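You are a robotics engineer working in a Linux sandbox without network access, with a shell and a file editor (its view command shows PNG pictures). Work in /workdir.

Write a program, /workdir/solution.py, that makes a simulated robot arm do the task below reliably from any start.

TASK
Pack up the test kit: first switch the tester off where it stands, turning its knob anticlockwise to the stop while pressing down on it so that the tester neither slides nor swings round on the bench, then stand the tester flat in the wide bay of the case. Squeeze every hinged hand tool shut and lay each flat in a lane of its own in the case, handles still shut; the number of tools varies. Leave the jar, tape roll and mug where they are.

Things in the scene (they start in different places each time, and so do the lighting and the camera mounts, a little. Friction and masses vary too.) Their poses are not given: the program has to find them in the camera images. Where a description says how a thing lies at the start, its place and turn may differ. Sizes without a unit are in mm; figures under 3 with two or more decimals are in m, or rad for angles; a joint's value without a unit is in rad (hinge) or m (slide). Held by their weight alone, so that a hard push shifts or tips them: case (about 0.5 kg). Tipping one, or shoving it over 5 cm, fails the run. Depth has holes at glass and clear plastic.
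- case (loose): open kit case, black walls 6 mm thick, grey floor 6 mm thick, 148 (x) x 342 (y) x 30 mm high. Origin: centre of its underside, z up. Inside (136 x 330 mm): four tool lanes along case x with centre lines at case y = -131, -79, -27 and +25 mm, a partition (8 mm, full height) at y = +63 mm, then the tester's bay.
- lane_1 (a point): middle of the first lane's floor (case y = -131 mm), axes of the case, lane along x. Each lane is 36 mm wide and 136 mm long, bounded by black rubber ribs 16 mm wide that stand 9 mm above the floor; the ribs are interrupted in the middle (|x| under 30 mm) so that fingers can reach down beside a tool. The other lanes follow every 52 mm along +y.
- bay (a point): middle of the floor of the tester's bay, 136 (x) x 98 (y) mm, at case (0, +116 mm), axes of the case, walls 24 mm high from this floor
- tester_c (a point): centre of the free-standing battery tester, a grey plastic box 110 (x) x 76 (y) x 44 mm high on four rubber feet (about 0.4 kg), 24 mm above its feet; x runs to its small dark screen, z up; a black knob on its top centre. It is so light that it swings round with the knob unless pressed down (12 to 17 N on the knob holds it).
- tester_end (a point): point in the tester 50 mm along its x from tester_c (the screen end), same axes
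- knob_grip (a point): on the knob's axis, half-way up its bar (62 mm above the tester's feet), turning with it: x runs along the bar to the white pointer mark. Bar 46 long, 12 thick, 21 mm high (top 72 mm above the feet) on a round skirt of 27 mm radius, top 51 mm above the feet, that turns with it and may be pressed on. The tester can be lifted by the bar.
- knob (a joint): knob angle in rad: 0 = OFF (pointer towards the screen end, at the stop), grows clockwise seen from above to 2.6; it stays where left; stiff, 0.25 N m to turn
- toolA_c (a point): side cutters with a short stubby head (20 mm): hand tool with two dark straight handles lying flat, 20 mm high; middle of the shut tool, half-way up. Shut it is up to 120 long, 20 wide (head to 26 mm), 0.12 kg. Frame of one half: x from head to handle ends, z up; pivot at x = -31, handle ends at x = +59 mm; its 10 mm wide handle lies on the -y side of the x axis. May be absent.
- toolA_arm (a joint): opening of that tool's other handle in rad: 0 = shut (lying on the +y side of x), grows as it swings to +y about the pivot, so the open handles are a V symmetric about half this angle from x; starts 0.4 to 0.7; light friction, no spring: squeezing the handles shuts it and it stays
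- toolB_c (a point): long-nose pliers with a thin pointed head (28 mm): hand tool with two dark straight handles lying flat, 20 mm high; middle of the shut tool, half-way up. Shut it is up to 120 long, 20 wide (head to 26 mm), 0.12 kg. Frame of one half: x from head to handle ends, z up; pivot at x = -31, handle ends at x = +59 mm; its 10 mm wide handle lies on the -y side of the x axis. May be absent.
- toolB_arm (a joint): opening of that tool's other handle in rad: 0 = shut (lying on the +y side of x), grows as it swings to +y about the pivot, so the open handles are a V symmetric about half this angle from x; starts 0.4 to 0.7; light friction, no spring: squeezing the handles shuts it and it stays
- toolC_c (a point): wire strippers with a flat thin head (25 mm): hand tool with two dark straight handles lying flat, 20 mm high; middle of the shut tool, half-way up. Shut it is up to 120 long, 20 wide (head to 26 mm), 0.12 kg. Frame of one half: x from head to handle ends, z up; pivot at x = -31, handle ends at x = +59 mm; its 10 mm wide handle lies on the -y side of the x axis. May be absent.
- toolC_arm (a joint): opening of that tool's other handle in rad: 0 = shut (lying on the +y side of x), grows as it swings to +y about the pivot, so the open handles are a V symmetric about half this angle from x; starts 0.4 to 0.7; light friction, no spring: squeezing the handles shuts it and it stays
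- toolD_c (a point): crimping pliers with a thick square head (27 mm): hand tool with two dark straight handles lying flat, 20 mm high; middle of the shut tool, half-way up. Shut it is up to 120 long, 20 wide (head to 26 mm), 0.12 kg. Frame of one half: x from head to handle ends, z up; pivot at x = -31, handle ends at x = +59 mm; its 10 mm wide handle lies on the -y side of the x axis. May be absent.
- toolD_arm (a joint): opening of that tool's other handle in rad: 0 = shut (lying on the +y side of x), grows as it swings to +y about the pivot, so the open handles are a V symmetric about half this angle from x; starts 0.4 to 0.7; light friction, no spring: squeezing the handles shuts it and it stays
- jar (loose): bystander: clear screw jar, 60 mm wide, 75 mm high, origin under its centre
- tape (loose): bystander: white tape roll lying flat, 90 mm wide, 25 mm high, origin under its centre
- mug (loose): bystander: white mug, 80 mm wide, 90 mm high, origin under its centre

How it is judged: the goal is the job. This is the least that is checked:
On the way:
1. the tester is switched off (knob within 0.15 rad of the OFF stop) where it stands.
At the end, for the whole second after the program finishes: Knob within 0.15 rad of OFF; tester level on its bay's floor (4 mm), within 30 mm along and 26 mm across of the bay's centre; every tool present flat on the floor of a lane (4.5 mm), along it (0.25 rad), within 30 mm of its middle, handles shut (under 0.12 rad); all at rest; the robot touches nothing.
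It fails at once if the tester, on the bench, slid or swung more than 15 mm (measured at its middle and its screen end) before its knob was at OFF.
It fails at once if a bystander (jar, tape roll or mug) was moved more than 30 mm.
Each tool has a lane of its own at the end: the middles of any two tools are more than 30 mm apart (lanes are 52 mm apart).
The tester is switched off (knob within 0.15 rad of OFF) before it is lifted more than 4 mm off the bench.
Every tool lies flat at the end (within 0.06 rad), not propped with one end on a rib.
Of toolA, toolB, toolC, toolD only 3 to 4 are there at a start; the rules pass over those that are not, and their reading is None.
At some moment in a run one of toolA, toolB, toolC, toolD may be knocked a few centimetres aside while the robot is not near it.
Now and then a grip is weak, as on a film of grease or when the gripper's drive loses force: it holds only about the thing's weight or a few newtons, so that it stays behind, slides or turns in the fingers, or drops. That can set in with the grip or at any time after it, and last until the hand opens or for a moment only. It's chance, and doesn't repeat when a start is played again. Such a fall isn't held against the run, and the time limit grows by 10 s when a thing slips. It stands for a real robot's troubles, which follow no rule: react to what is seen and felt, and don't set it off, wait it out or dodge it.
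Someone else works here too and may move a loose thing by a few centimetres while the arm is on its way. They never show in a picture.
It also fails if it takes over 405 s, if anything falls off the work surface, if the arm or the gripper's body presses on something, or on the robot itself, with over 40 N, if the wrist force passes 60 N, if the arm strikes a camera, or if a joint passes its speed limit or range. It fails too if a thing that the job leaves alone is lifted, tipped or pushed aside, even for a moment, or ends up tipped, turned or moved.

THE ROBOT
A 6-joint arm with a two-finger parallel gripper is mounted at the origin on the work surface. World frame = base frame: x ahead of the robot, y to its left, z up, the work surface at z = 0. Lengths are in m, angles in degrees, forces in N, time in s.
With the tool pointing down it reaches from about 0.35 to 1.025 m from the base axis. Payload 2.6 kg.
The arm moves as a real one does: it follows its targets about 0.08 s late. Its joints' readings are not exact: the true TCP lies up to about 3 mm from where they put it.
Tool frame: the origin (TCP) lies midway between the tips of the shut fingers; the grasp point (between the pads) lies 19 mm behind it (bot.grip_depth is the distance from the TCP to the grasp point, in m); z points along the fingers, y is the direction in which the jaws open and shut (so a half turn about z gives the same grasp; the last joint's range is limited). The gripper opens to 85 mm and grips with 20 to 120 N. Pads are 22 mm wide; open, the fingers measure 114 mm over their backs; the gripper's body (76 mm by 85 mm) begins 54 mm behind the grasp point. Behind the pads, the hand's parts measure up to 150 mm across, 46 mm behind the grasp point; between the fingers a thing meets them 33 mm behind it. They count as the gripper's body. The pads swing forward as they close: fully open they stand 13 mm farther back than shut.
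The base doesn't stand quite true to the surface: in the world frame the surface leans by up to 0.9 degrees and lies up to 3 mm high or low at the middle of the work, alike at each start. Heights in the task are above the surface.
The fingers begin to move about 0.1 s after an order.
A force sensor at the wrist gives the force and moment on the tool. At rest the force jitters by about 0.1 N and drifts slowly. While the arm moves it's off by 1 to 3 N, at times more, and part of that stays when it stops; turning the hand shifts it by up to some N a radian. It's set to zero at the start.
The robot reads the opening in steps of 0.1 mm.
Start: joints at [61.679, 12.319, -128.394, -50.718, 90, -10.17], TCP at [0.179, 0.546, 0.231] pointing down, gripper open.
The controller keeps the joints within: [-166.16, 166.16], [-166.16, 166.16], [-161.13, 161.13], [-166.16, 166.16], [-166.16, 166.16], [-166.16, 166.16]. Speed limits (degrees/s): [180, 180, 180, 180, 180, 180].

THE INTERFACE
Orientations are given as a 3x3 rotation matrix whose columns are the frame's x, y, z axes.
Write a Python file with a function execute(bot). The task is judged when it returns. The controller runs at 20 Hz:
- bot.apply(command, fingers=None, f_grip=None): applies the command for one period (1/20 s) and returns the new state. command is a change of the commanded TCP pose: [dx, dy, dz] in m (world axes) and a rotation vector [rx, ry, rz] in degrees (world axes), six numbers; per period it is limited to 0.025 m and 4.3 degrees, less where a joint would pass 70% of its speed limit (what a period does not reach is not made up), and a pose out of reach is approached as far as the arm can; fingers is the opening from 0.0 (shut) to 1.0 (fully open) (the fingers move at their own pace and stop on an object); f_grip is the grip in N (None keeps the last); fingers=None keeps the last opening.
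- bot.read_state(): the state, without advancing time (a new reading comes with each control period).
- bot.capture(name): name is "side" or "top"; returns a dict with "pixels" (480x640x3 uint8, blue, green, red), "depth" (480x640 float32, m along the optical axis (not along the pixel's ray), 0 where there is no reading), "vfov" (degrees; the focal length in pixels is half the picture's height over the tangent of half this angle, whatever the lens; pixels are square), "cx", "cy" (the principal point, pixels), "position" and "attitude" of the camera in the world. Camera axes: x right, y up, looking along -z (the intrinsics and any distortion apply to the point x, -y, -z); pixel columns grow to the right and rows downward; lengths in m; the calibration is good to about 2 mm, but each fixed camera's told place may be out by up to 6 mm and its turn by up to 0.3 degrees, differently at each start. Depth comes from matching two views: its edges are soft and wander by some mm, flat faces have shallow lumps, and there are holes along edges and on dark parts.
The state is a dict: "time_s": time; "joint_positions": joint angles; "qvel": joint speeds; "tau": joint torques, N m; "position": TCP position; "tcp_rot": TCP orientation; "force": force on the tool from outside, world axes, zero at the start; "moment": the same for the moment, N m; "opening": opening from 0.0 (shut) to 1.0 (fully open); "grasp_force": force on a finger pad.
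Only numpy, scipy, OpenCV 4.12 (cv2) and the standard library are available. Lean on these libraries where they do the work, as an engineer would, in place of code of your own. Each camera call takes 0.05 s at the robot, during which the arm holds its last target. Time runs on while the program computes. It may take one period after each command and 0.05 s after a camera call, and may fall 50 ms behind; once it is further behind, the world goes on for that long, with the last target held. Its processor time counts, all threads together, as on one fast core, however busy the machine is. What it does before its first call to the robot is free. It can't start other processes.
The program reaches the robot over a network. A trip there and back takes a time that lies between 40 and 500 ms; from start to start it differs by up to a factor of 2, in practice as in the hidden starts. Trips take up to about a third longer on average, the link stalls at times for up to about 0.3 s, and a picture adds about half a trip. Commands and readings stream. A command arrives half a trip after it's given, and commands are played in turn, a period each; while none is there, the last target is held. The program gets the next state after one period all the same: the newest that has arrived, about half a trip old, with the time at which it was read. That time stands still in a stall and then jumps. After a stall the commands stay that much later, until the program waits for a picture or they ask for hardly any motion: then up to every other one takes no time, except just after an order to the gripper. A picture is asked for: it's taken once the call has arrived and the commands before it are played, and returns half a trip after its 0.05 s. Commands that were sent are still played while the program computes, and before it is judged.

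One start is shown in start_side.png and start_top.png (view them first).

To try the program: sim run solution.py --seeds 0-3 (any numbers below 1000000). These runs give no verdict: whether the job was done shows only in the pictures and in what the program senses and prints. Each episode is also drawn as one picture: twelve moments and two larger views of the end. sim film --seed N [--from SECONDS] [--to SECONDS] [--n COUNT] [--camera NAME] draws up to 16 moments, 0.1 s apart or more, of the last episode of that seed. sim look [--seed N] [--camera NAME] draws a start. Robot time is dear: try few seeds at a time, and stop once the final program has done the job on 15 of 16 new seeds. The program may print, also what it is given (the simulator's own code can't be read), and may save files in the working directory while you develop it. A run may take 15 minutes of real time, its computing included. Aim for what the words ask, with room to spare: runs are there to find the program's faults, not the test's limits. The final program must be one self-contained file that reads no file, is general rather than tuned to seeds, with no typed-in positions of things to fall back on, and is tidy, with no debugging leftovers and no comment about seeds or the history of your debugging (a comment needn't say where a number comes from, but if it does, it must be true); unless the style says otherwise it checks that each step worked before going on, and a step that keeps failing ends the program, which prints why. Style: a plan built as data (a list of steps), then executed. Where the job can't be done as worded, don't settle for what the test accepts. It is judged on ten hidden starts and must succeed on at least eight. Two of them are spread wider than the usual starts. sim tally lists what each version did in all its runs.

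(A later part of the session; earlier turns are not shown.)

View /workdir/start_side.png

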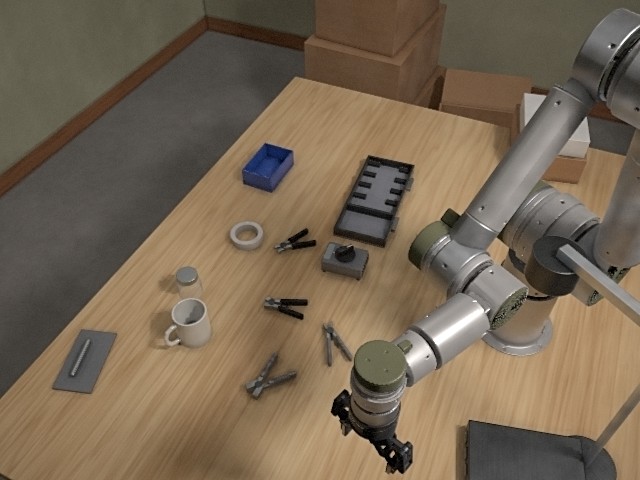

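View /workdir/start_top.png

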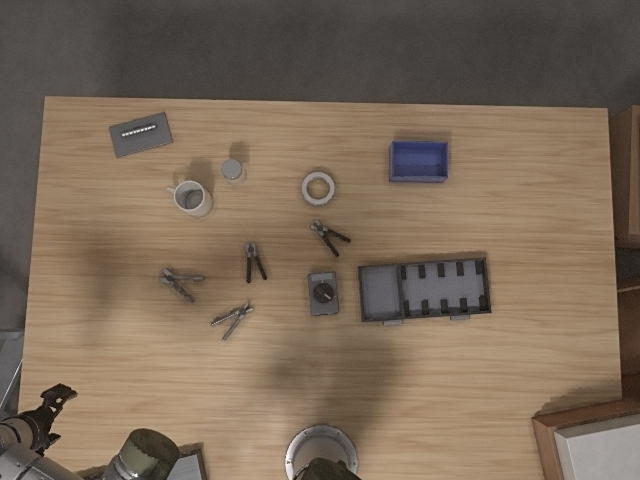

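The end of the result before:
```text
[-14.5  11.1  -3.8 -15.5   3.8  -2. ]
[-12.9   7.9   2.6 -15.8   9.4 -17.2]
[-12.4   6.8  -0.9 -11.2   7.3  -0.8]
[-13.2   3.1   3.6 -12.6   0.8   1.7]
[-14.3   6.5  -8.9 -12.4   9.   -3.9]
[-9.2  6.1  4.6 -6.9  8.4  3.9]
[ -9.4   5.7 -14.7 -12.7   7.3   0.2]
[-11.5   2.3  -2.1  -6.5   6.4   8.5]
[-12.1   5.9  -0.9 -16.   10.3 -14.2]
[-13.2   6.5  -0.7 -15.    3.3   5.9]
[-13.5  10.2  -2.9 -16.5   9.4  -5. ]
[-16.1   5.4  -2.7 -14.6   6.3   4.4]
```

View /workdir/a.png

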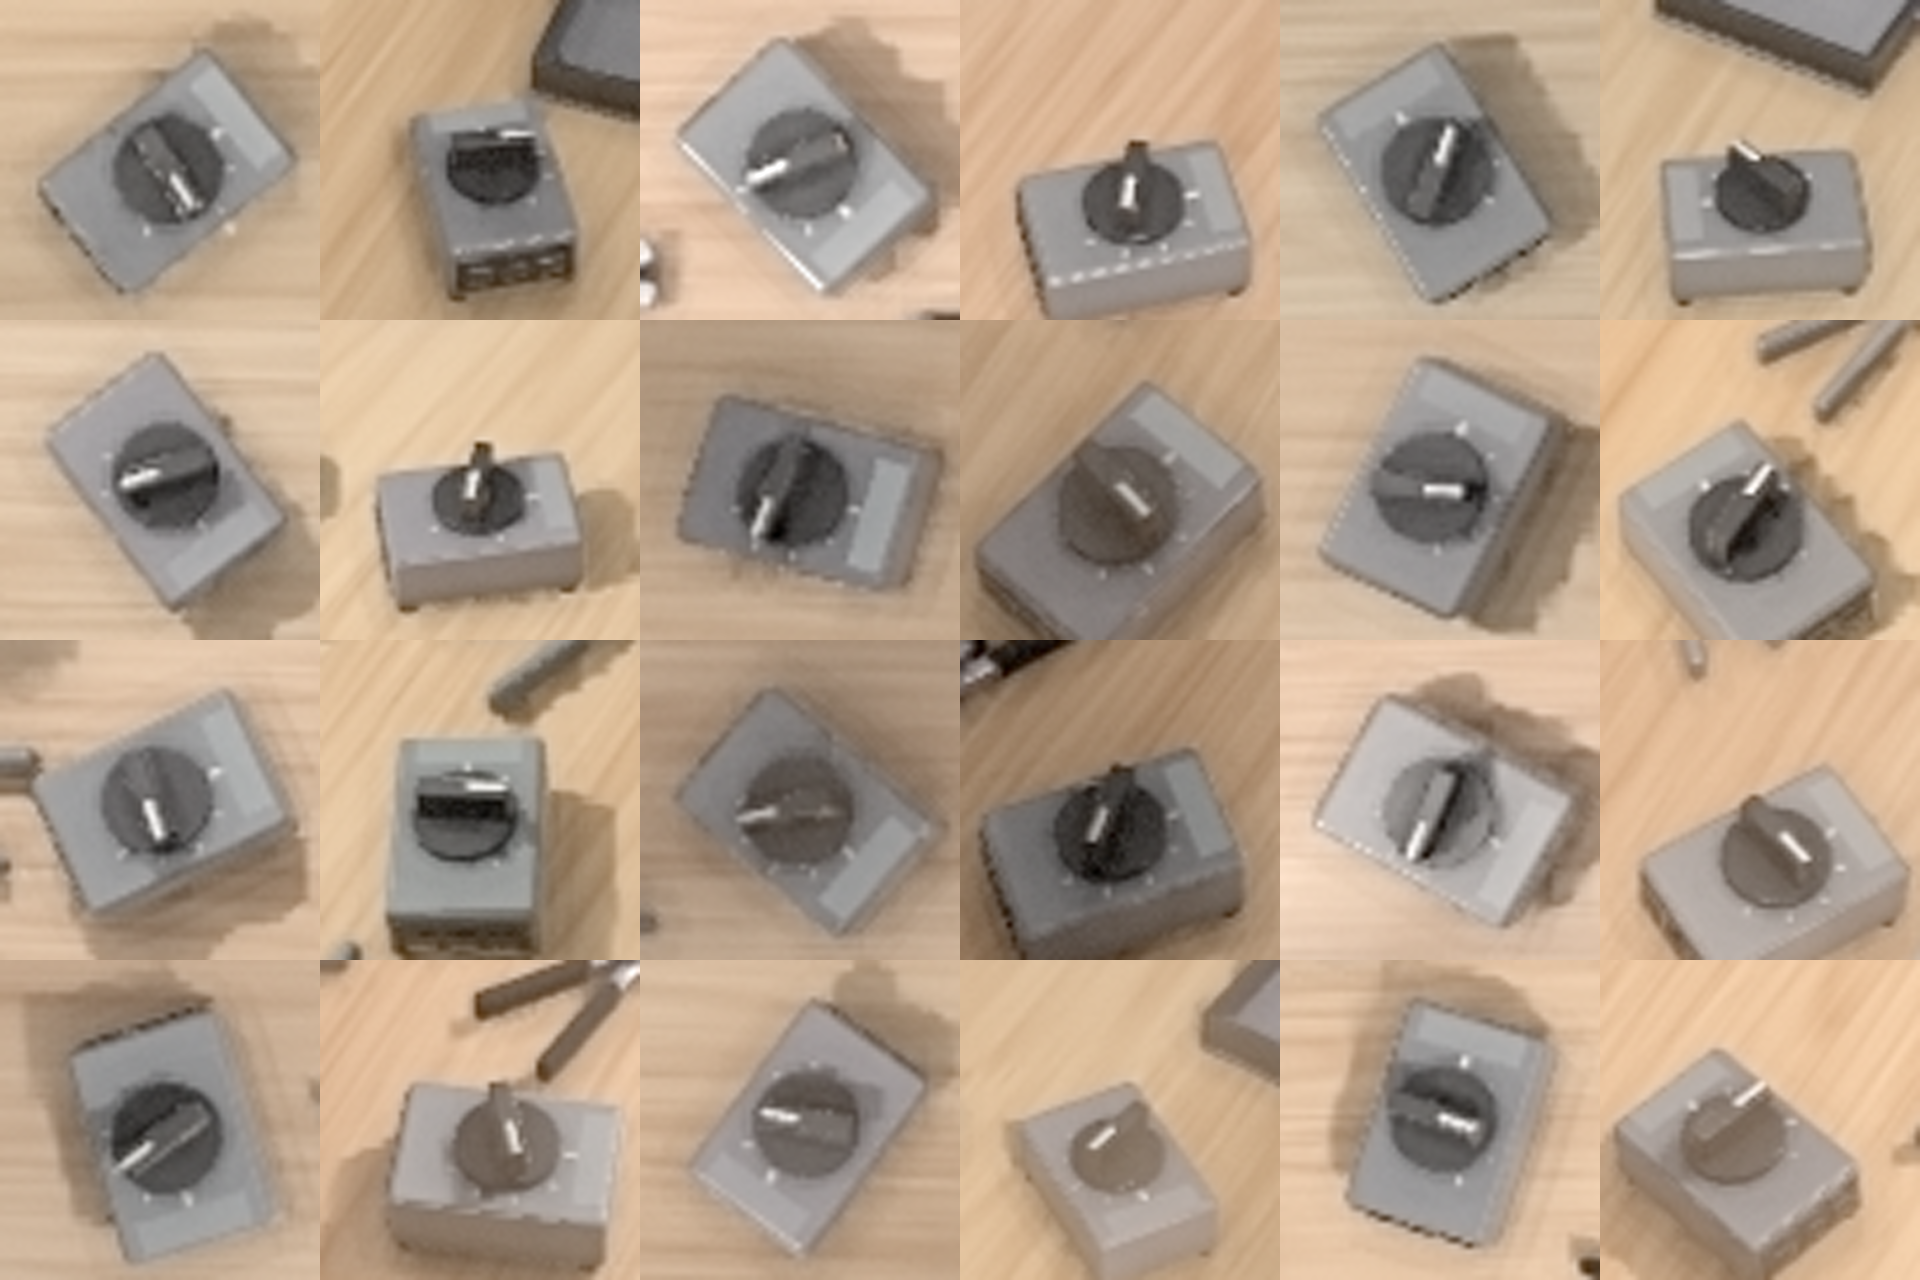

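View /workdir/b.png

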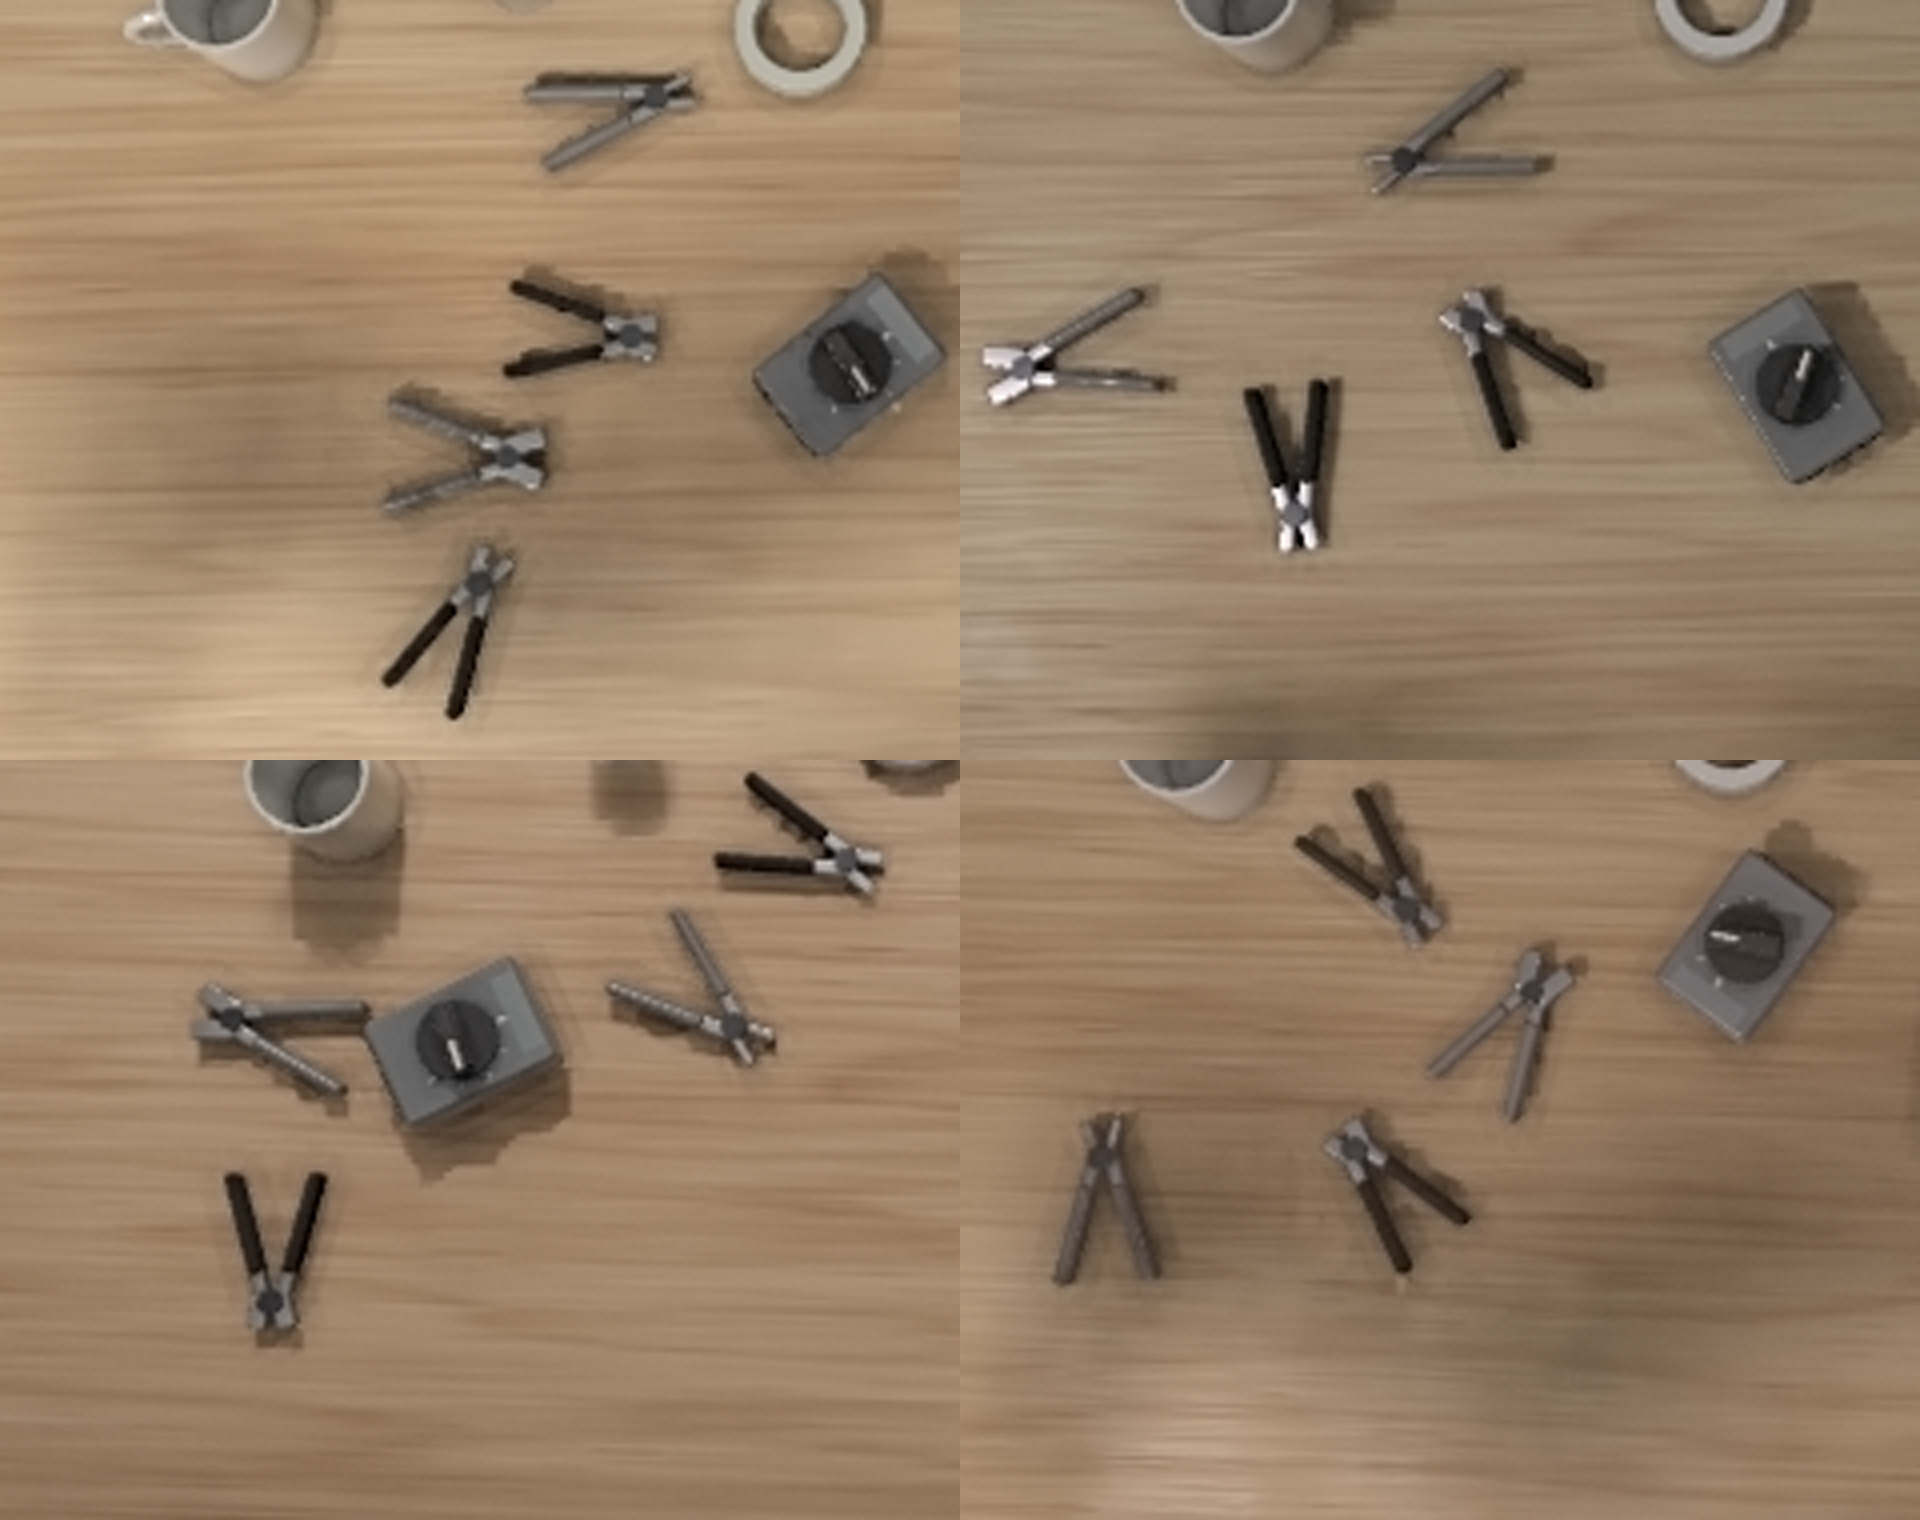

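```bash
cd /workdir; cat > exp1.py <<'E'
import pickle, numpy as np, os
from scipy.spatial.transform import Rotation as Rot
def down(yaw,tilt=0):
    return (Rot.from_euler('z',yaw,degrees=True)*Rot.from_euler('y',-tilt,degrees=True)*Rot.from_euler('x',180,degrees=True)).as_matrix()
def execute(bot):
    s=bot.read_state(); S={'p':s['position'].copy(),'R':s['tcp_rot'].copy()}; log=[]; pics=[]
    def step(p,R,f=None):
        s=bot.apply(np.r_[p-S['p'],Rot.from_matrix(R@S['R'].T).as_rotvec(degrees=True)],f); S['p']=p;S['R']=R; log.append((p,s)); return s
    def hold(n,f=None):
        for _ in range(n): s=step(S['p'],S['R'],f)
        return s
    def move(p,R,T,f=None):
        p0,R0=S['p'],S['R']; w=Rot.from_matrix(R@R0.T).as_rotvec(); n=int(T*20)
        for i in range(1,n+1):
            a=(1-np.cos(np.pi*i/n))/2; step(p0+a*(np.array(p)-p0),Rot.from_rotvec(a*w).as_matrix()@R0,f)
        s=hold(20); print(round(s['time_s'],2),'err',np.round((s['position']-p)*1000,2),np.round(Rot.from_matrix(s['tcp_rot']@R.T).as_rotvec(degrees=True),2),'F',np.round(s['force'],2),np.round(s['moment'],3),np.round(s['joint_positions'],1))
    def snap(): pics.append((bot.capture('top'),bot.capture('side'),bot.read_state()))
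    snap()
    move([.62,.35,.14],down(30),2.5,0.); snap()
    move([.62,.35,.14],down(30,40),1.5); snap()
    move([.40,.0,.14],down(0,40),2.5); snap()
    move([.68,-.15,.14],down(0,40),2.5); snap()
    move([.68,-.12,.14],down(0),1.5); snap()
    move([.68,-.12,.012],down(0),1.5)
    f0=hold(5)['force']
    for i in range(200):
        s=step(S['p']-[0,0,.00015],S['R'])
        F=s['force']-f0
        if F[2]>1: print(round(s['time_s'],2),np.round([S['p'][2]*1000,s['position'][2]*1000],2),np.round(F,1))
        if F[2]>6:break
    for i in range(25):
        s=hold(1); print(round(s['time_s'],2),np.round([S['p'][2]*1000,s['position'][2]*1000],2),np.round(s['force']-f0,1))
    snap()
    move([.68,-.12,.14],down(0),1.5)
    for i in range(30): s=hold(1,1.); print(round(s['opening'],2),end=' ')
    snap()
    pickle.dump((log,pics),open('data/exp1.pkl','wb'))
E
sim run exp1.py --seeds 0; python3 -c "
import pickle,cv2,numpy as np
l,p=pickle.load(open('data/exp1.pkl','rb'))
cv2.imwrite('a.png',np.vstack([np.hstack([p[i][c]['pixels'] for i in I]) for I,c in (((1,2,3),0),((4,5,7),0),((1,6,7),1))]))"
```

View /workdir/a.png

```text
seed 0: ran (43.38 s, 0.06 s of it while the program computed)
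  peaks (forces smoothed over 0.04 s; joint_speed as a share of its limit): {'wrist_N': 2.03, 'joint_speed': 0.46}
  printed:
    4.4 err [0.64 1.32 1.26] [ 0.11 -0.27  0.01] F [ 3.31 -1.97  0.16] [-0.086 -0.108 -0.027] [  21.3   35.6 -109.9  -55.8   90.    -8.7]
    7.97 err [1.62 1.13 1.93] [ 0.14 -0.37 -0.06] F [ 2.8  -2.6   3.83] [-0.271  0.339 -0.098] [  18.9   60.1 -122.1 -132.    97.1   -8.5]
    12.53 err [92.79 19.48 39.51] [0.02 5.06 0.01] F [ 4.13 -4.82  3.33] [-0.108  0.308 -0.146] [ -13.4   63.8 -158.1 -166.1   97.7  -11.1]
    17.09 err [92.68 19.52 39.44] [0.03 5.09 0.01] F [ 4.14 -4.97  3.68] [-0.112  0.308 -0.139] [ -20.6   50.7 -113.5 -107.3  101.6  -17.1]
    20.66 err [92.57 19.6  39.23] [0.05 5.11 0.  ] F [ 4.84 -4.98 -0.64] [-0.183 -0.241 -0.042] [-14.5  37.9 -91.9 -34.8  88.8 -14.5]
    24.23 err [92.51 19.58 39.2 ] [ 0.03  5.1  -0.01] F [ 4.99 -4.85 -0.25] [-0.183 -0.229 -0.044] [-14.5  49.9 -94.  -49.   88.8 -14.4]
    34.52 [-18.    22.59] [0.3 0.2 0.4]
    34.58 [-18.    22.38] [ 0.3 -0.2  0.1]
    34.62 [-18.    22.23] [0.1 0.1 0.2]
    34.67 [-18.    22.08] [0.3 0.2 0.3]
    34.73 [-18.    21.91] [0.3 0.3 0.2]
    34.77 [-18.    21.74] [0.6 0.3 0.4]
    34.83 [-18.    21.57] [0.2 0.2 0.2]
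    34.88 [-18.    21.41] [0.2 0.5 0.5]
    34.92 [-18.    21.32] [0.6 0.1 0.1]
    34.98 [-18.    21.36] [ 0.3 -0.   0.1]
    35.02 [-18.    21.43] [0.5 0.2 0.2]
    35.08 [-18.    21.39] [0.3 0.1 0.2]
    35.12 [-18.    21.34] [ 0.4  0.  -0.1]
    35.17 [-18.    21.37] [ 0.4 -0.  -0. ]
    35.23 [-18.    21.41] [0.4 0.1 0.1]
    35.27 [-18.    21.39] [0.1 0.2 0. ]
    35.33 [-18.    21.35] [0.2 0.1 0.1]
    35.38 [-18.    21.37] [ 0.4  0.2 -0.1]
    35.42 [-18.   21.4] [ 0.2 -0.2  0.1]
    35.48 [-18.    21.39] [-0.1  0.2 -0.1]
    35.52 [-18.    21.36] [ 0.2 -0.   0.2]
    35.58 [-18.    21.37] [0.1 0.1 0.1]
    35.62 [-18.    21.39] [ 0.4 -0.1  0.3]
    35.67 [-18.    21.39] [ 0.3 -0.1  0.1]
    35.73 [-18.    21.36] [0.6 0.1 0.1]
    39.29 err [92.65 19.58 39.42] [ 0.03  5.11 -0.01] F [ 4.67 -4.73 -0.46] [-0.18  -0.236 -0.044] [-14.5  37.9 -91.8 -34.7  88.8 -14.4]
    0.0 0.0 0.0 0.0 0.0 0.0 0.0 0.0 0.03 0.11 0.2 0.29 0.38 0.46 0.55 0.64 0.72 0.81 0.89 0.96 1.0 1.0 1.0 1.0 1.0 1.0 1.0 1.0 1.0 1.0 
seed 0 drawn, picture: /workdir/pics/film_13_0.png
1 run
```

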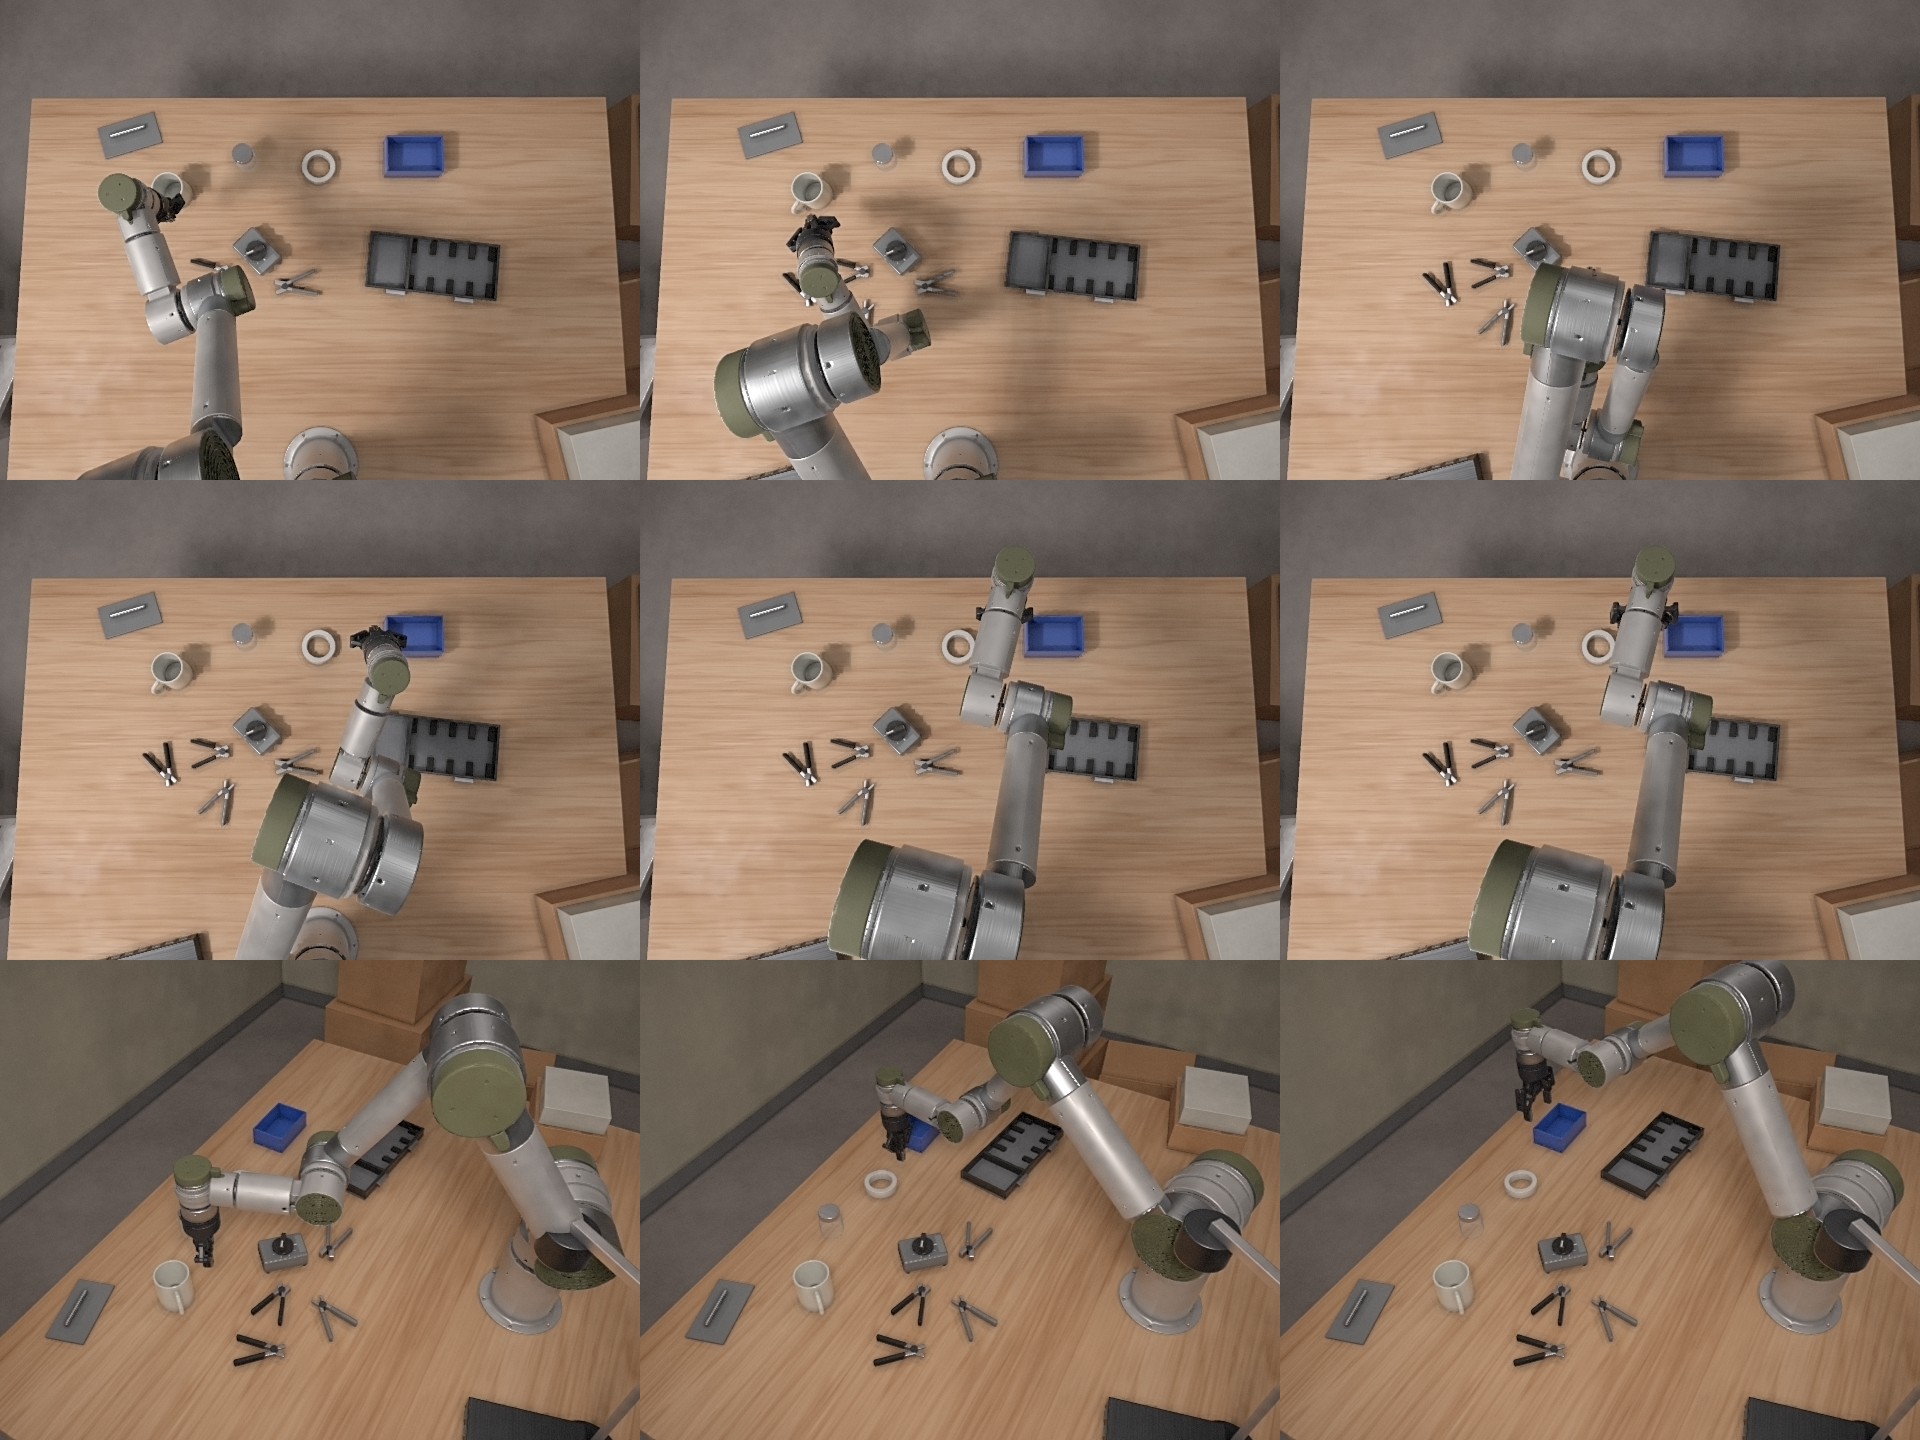

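```bash
cd /workdir; python3 -c "
import pickle,cv2,numpy as np
l,p=pickle.load(open('data/exp1.pkl','rb'))
for c,s in l[:72:3]: print(round(s['time_s'],2),np.round(c*1000,1),np.round(s['position']*1000,1),np.round(s['force'],1),np.round(s['joint_positions'],2))
"
python3 - <<'E'
s=open('exp1.py').read()
a=s.index("    snap()\n"); b=s.index("    f0=hold")
s=s[:a]+'''    def sync():
        s=bot.read_state(); S['p']=s['position'].copy(); S['R']=s['tcp_rot'].copy()
    def side(az,t): return Rot.from_rotvec(np.radians(t)*np.array([np.cos(np.radians(az)),np.sin(np.radians(az)),0])).as_matrix()@down(az+90)
    hold(10,0.);sync();snap()
    move([.36,.42,.14],down(130),1.5,0.);sync()
    move([.36,.42,.10],side(40,-30),1.);sync(); snap()
    move([.45,.22,.16],down(100),1.2);sync()
    move([.40,.0,.16],down(80),1.2);sync()
    move([.40,.0,.13],side(-15,-40),1.);sync(); snap()
    move([.40,.0,.13],side(-15,40),1.5);sync(); snap()
    move([.66,-.12,.16],down(70),1.5);sync()
    move([.66,-.12,.13],side(-19,40),1.);sync(); snap()
    move([.66,-.08,.14],down(70),1.);sync()
    move([.66,-.08,.010],down(70),1.5);sync()
'''+s[b:]
s=s.replace("move([.68,-.12,.14],down(0),1.5)\n    for i in range(30): s=hold(1,1.); print(round(s['opening'],2),end=' ')\n    snap()","move([.66,-.08,.05],down(70),1.)").replace('exp1.pkl','exp2.pkl').replace('hold(20)','hold(14)')
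open('exp2.py','w').write(s)
E
sim run exp2.py --seeds 0; python3 -c "
import pickle,cv2,numpy as np
l,p=pickle.load(open('data/exp2.pkl','rb'))
def proj(c,P):
    f=240/np.tan(np.radians(c['vfov'])/2); Q=(P-c['position'])@c['attitude']
    return np.stack([c['cx']+f*Q[...,0]/-Q[...,2],c['cy']-f*Q[...,1]/-Q[...,2]],-1)
Z=[]
for i in (1,2,3,4):
  u,v=proj(p[i][0],p[i][2]['position']); a,b=int(u)-40,int(v)-30
  z=cv2.resize(p[i][0]['pixels'][b:b+60,a:a+80],None,fx=8,fy=8,interpolation=cv2.INTER_CUBIC); cv2.circle(z,(int((u-a+.5)*8),int((v-b+.5)*8)),3,(0,0,255),-1); Z.append(np.vstack([p[i][0]['pixels'],z]))
cv2.imwrite('a.png',cv2.resize(np.hstack(Z),None,fx=.78,fy=.78))"
```

View /workdir/a.png

```text
0.95 [178.9 545.2 230.1] [178.5 545.5 230.2] [ 0.  -0.3  0.1] [  61.69   12.32 -128.39  -50.45   90.    -10.17]
1.1 [185.4 542.3 228.7] [178.5 545.5 230.2] [-0. -0. -0.] [  61.69   12.32 -128.39  -50.45   90.    -10.17]
1.25 [199.5 536.1 225.9] [178.5 545.5 230.2] [-0.   0.  -0.1] [  61.69   12.32 -128.39  -50.45   90.    -10.17]
1.4 [220.6 526.7 221.5] [179.4 545.2 230.3] [-0.8  0.7 -0.7] [  61.59   12.31 -128.4   -50.46   90.01  -10.17]
1.55 [248.1 514.6 215.9] [190.6 543.9 232.7] [-0.3  1.   0.6] [  60.54   12.31 -128.41  -51.07   90.01  -10.25]
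1.7 [280.9 500.  209.2] [207.9 535.6 229.7] [-0.2  0.2  0.2] [  58.61   12.52 -128.93  -51.88   90.01  -10.56]
1.85 [318.  483.7 201.7] [231.5 524.  222.6] [ 0.7  0.1 -0.6] [  55.95   13.25 -129.43  -52.88   90.    -10.93]
2.0 [357.9 466.  193.5] [261.3 510.9 216.5] [ 0.5 -0.2  0.4] [  52.72   14.17 -129.65  -54.05   90.    -11.34]
2.15 [399.2 447.7 185.1] [295.4 494.9 208.8] [ 0.5  0.6 -0.2] [  49.02   15.46 -129.65  -55.28   90.    -11.75]
2.3 [440.6 429.4 176.6] [331.5 475.9 198.3] [1.  0.5 0.2] [  45.05   17.19 -129.38  -56.4    90.    -12.1 ]
2.45 [480.5 411.7 168.5] [372.2 458.2 190.3] [ 1.5  0.3 -0.3] [  41.     19.27 -128.22  -57.38   90.    -12.29]
2.6 [517.5 395.3 160.9] [413.6 439.8 181.6] [ 1.7 -1.5 -0.1] [  37.07   21.64 -126.5   -58.03   90.    -12.31]
2.75 [550.4 380.8 154.2] [454.5 421.6 173. ] [ 3.  -0.1 -1. ] [  33.42   24.17 -124.25  -58.32   90.    -12.31]
2.9 [577.8 368.7 148.6] [493.7 404.4 165. ] [ 3.3 -1.9  0.2] [  30.17   26.73 -121.64  -58.33   90.    -11.88]
3.05 [599.  359.3 144.3] [530.5 389.2 158.8] [ 3.2 -2.3  1. ] [  27.39   29.16 -118.85  -58.31   90.    -11.27]
3.2 [613.1 353.1 141.4] [561.4 375.4 152.1] [ 3.1 -2.3 -0.2] [  25.12   31.34 -116.13  -57.77   90.    -10.6 ]
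3.35 [619.6 350.2 140.1] [586.8 364.4 146.8] [ 3.4 -2.9  0.1] [  23.39   33.17 -113.61  -57.01   90.     -9.84]
3.5 [620. 350. 140.] [605.7 356.9 143.6] [ 4.3 -1.8 -0.5] [  22.21   34.51 -111.58  -56.36   90.     -9.23]
3.65 [620. 350. 140.] [616.9 352.4 141.5] [ 3.7 -2.2 -0.3] [  21.52   35.33 -110.34  -55.94   90.     -8.85]
3.8 [620. 350. 140.] [620.5 351.  140.9] [ 3.8 -2.3 -0.2] [  21.31   35.59 -109.93  -55.79   90.     -8.71]
3.95 [620. 350. 140.] [620.4 351.1 140.9] [ 3.6 -2.1 -0.2] [  21.32   35.58 -109.93  -55.77   90.     -8.7 ]
4.1 [620. 350. 140.] [620.3 351.2 141. ] [ 3.4 -2.1  0. ] [  21.33   35.58 -109.93  -55.76   90.     -8.69]
4.25 [620. 350. 140.] [620.3 351.3 141. ] [ 3.6 -1.9  0.1] [  21.33   35.58 -109.93  -55.76   90.     -8.69]
4.4 [620. 350. 140.] [620.6 351.3 141.3] [ 3.3 -2.   0.2] [  21.33   35.58 -109.89  -55.76   90.     -8.69]
seed 0: ran (36.0 s)
  peaks (forces smoothed over 0.04 s; joint_speed as a share of its limit): {'wrist_N': 39.36, 'joint_speed': 0.47}
  printed:
    3.61 err [0.8  1.76 2.07] [0.27 0.04 0.04] F [-5.76 -1.5  -0.28] [-0.052  0.2   -0.005] [  38.8   24.1 -135.7  -69.9   90.2  -91.2]
    5.31 err [-0.21 -1.54 -1.93] [-0.05  0.16 -0.13] F [-4.81 -2.69 -3.03] [ 0.306  0.423 -0.088] [  50.9   34.1 -131.5  -69.2   60.7  -77.4]
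    8.28 err [0.54 1.12 2.56] [-0.   -0.31 -0.  ] F [-2.74 -0.01 -0.06] [-0.017  0.122  0.006] [  14.5   16.6 -143.2  -70.1   89.9  -85.5]
    10.18 err [-0.79 -0.75 -1.92] [ 0.09  0.25 -0.08] F [-0.69  0.26  0.23] [0.001 0.028 0.005] [ -14.9    9.6 -158.3  -77.6   90.   -94.8]
    11.88 err [0.1  0.62 0.59] [ 0.05 -0.05  0.13] F [-0.79 -1.66 -3.62] [ 0.526 -0.171  0.003] [   6.    19.  -148.2  -60.6   53.1  -63.5]
    15.14 err [ 2.5  -0.43  0.02] [-0.09  0.28  0.18] F [-0.9  -0.71  3.96] [-0.456  0.17   0.027] [ -37.1   14.3 -158.5  -65.   126.3 -118. ]
    18.41 err [-0.25 -0.37  0.09] [ 0.08 -0.1   0.01] F [ 0.07 -0.    0.1 ] [-0.014  0.02  -0.006] [ -19.1   30.  -116.5  -56.6   90.1  -89.1]
    20.11 err [0.87 0.73 0.45] [-0.11 -0.01  0.04] F [ 0.24 -1.1   4.35] [-0.416  0.173  0.013] [ -32.1   35.1 -117.5  -51.8  128.7 -106.9]
    22.87 err [-0.63 -1.62 -0.61] [ 0.12 -0.03 -0.11] F [0.75 0.58 0.17] [-0.    -0.004 -0.006] [ -15.9   32.  -118.   -60.1   90.1  -85.8]
    25.07 err [0.46 0.91 0.61] [-0.08 -0.04  0.07] F [0.39 0.26 0.24] [-0.004 -0.005 -0.005] [ -15.6   49.6 -117.3  -77.    89.9  -85.7]
    30.07 [-3.64 -1.81] [-0.6  0.2  1.6]
    30.12 [-3.79 -1.82] [-1.7  0.4  2.7]
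    30.15 [-3.94 -1.84] [-2.9  0.4  4.5]
    30.15 [-4.09 -1.84] [-2.9  0.4  4.5]
    30.15 [-4.24 -1.84] [-2.9  0.4  4.5]
    30.15 [-4.39 -1.84] [-2.9  0.4  4.5]
    30.37 [-4.54 -1.88] [-8.5  1.8 12.4]
    30.42 [-4.54 -1.89] [-9.4  2.  13.7]
    30.47 [-4.54 -1.9 ] [-10.6   2.4  15.2]
    30.52 [-4.54 -1.91] [-11.9   2.4  17.1]
    30.57 [-4.54 -1.92] [-13.4   2.7  18.8]
    30.62 [-4.54 -1.93] [-14.7   3.1  20.7]
    30.67 [-4.54 -1.93] [-15.8   3.2  22.3]
    30.72 [-4.54 -1.94] [-17.3   3.7  23.9]
    30.77 [-4.54 -1.95] [-18.5   3.6  25.6]
    30.82 [-4.54 -1.96] [-19.7   4.3  27.2]
    30.87 [-4.54 -1.97] [-20.8   4.5  29.1]
    30.92 [-4.54 -1.98] [-22.1   5.   30.7]
    30.97 [-4.54 -1.98] [-22.9   5.1  31.6]
    31.02 [-4.54 -1.99] [-23.    5.2  31.7]
    31.07 [-4.54 -1.98] [-22.9   5.1  31.9]
    31.12 [-4.54 -1.99] [-23.    4.9  31.5]
    31.17 [-4.54 -1.98] [-23.    5.   31.9]
    31.22 [-4.54 -1.99] [-23.    5.   31.9]
    31.27 [-4.54 -1.98] [-22.9   5.   31.7]
    31.32 [-4.54 -1.98] [-23.    5.2  31.9]
    31.37 [-4.54 -1.99] [-23.    5.1  31.8]
    31.42 [-4.54 -1.98] [-22.8   5.1  31.8]
    31.47 [-4.54 -1.99] [-23.2   5.3  31.8]
    31.52 [-4.54 -1.98] [-23.    5.   31.7]
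    31.57 [-4.54 -1.98] [-23.   5.  32.]
    31.62 [-4.54 -1.98] [-23.    4.9  31.8]
    34.38 err [-0.19 -0.09  0.13] [-0.03  0.03 -0.04] F [0.44 0.13 0.11] [-0.006 -0.014 -0.001] [ -15.7   44.  -118.2  -72.2   90.   -85.7]
seed 0 drawn, picture: /workdir/pics/film_14_0.png
1 run
```

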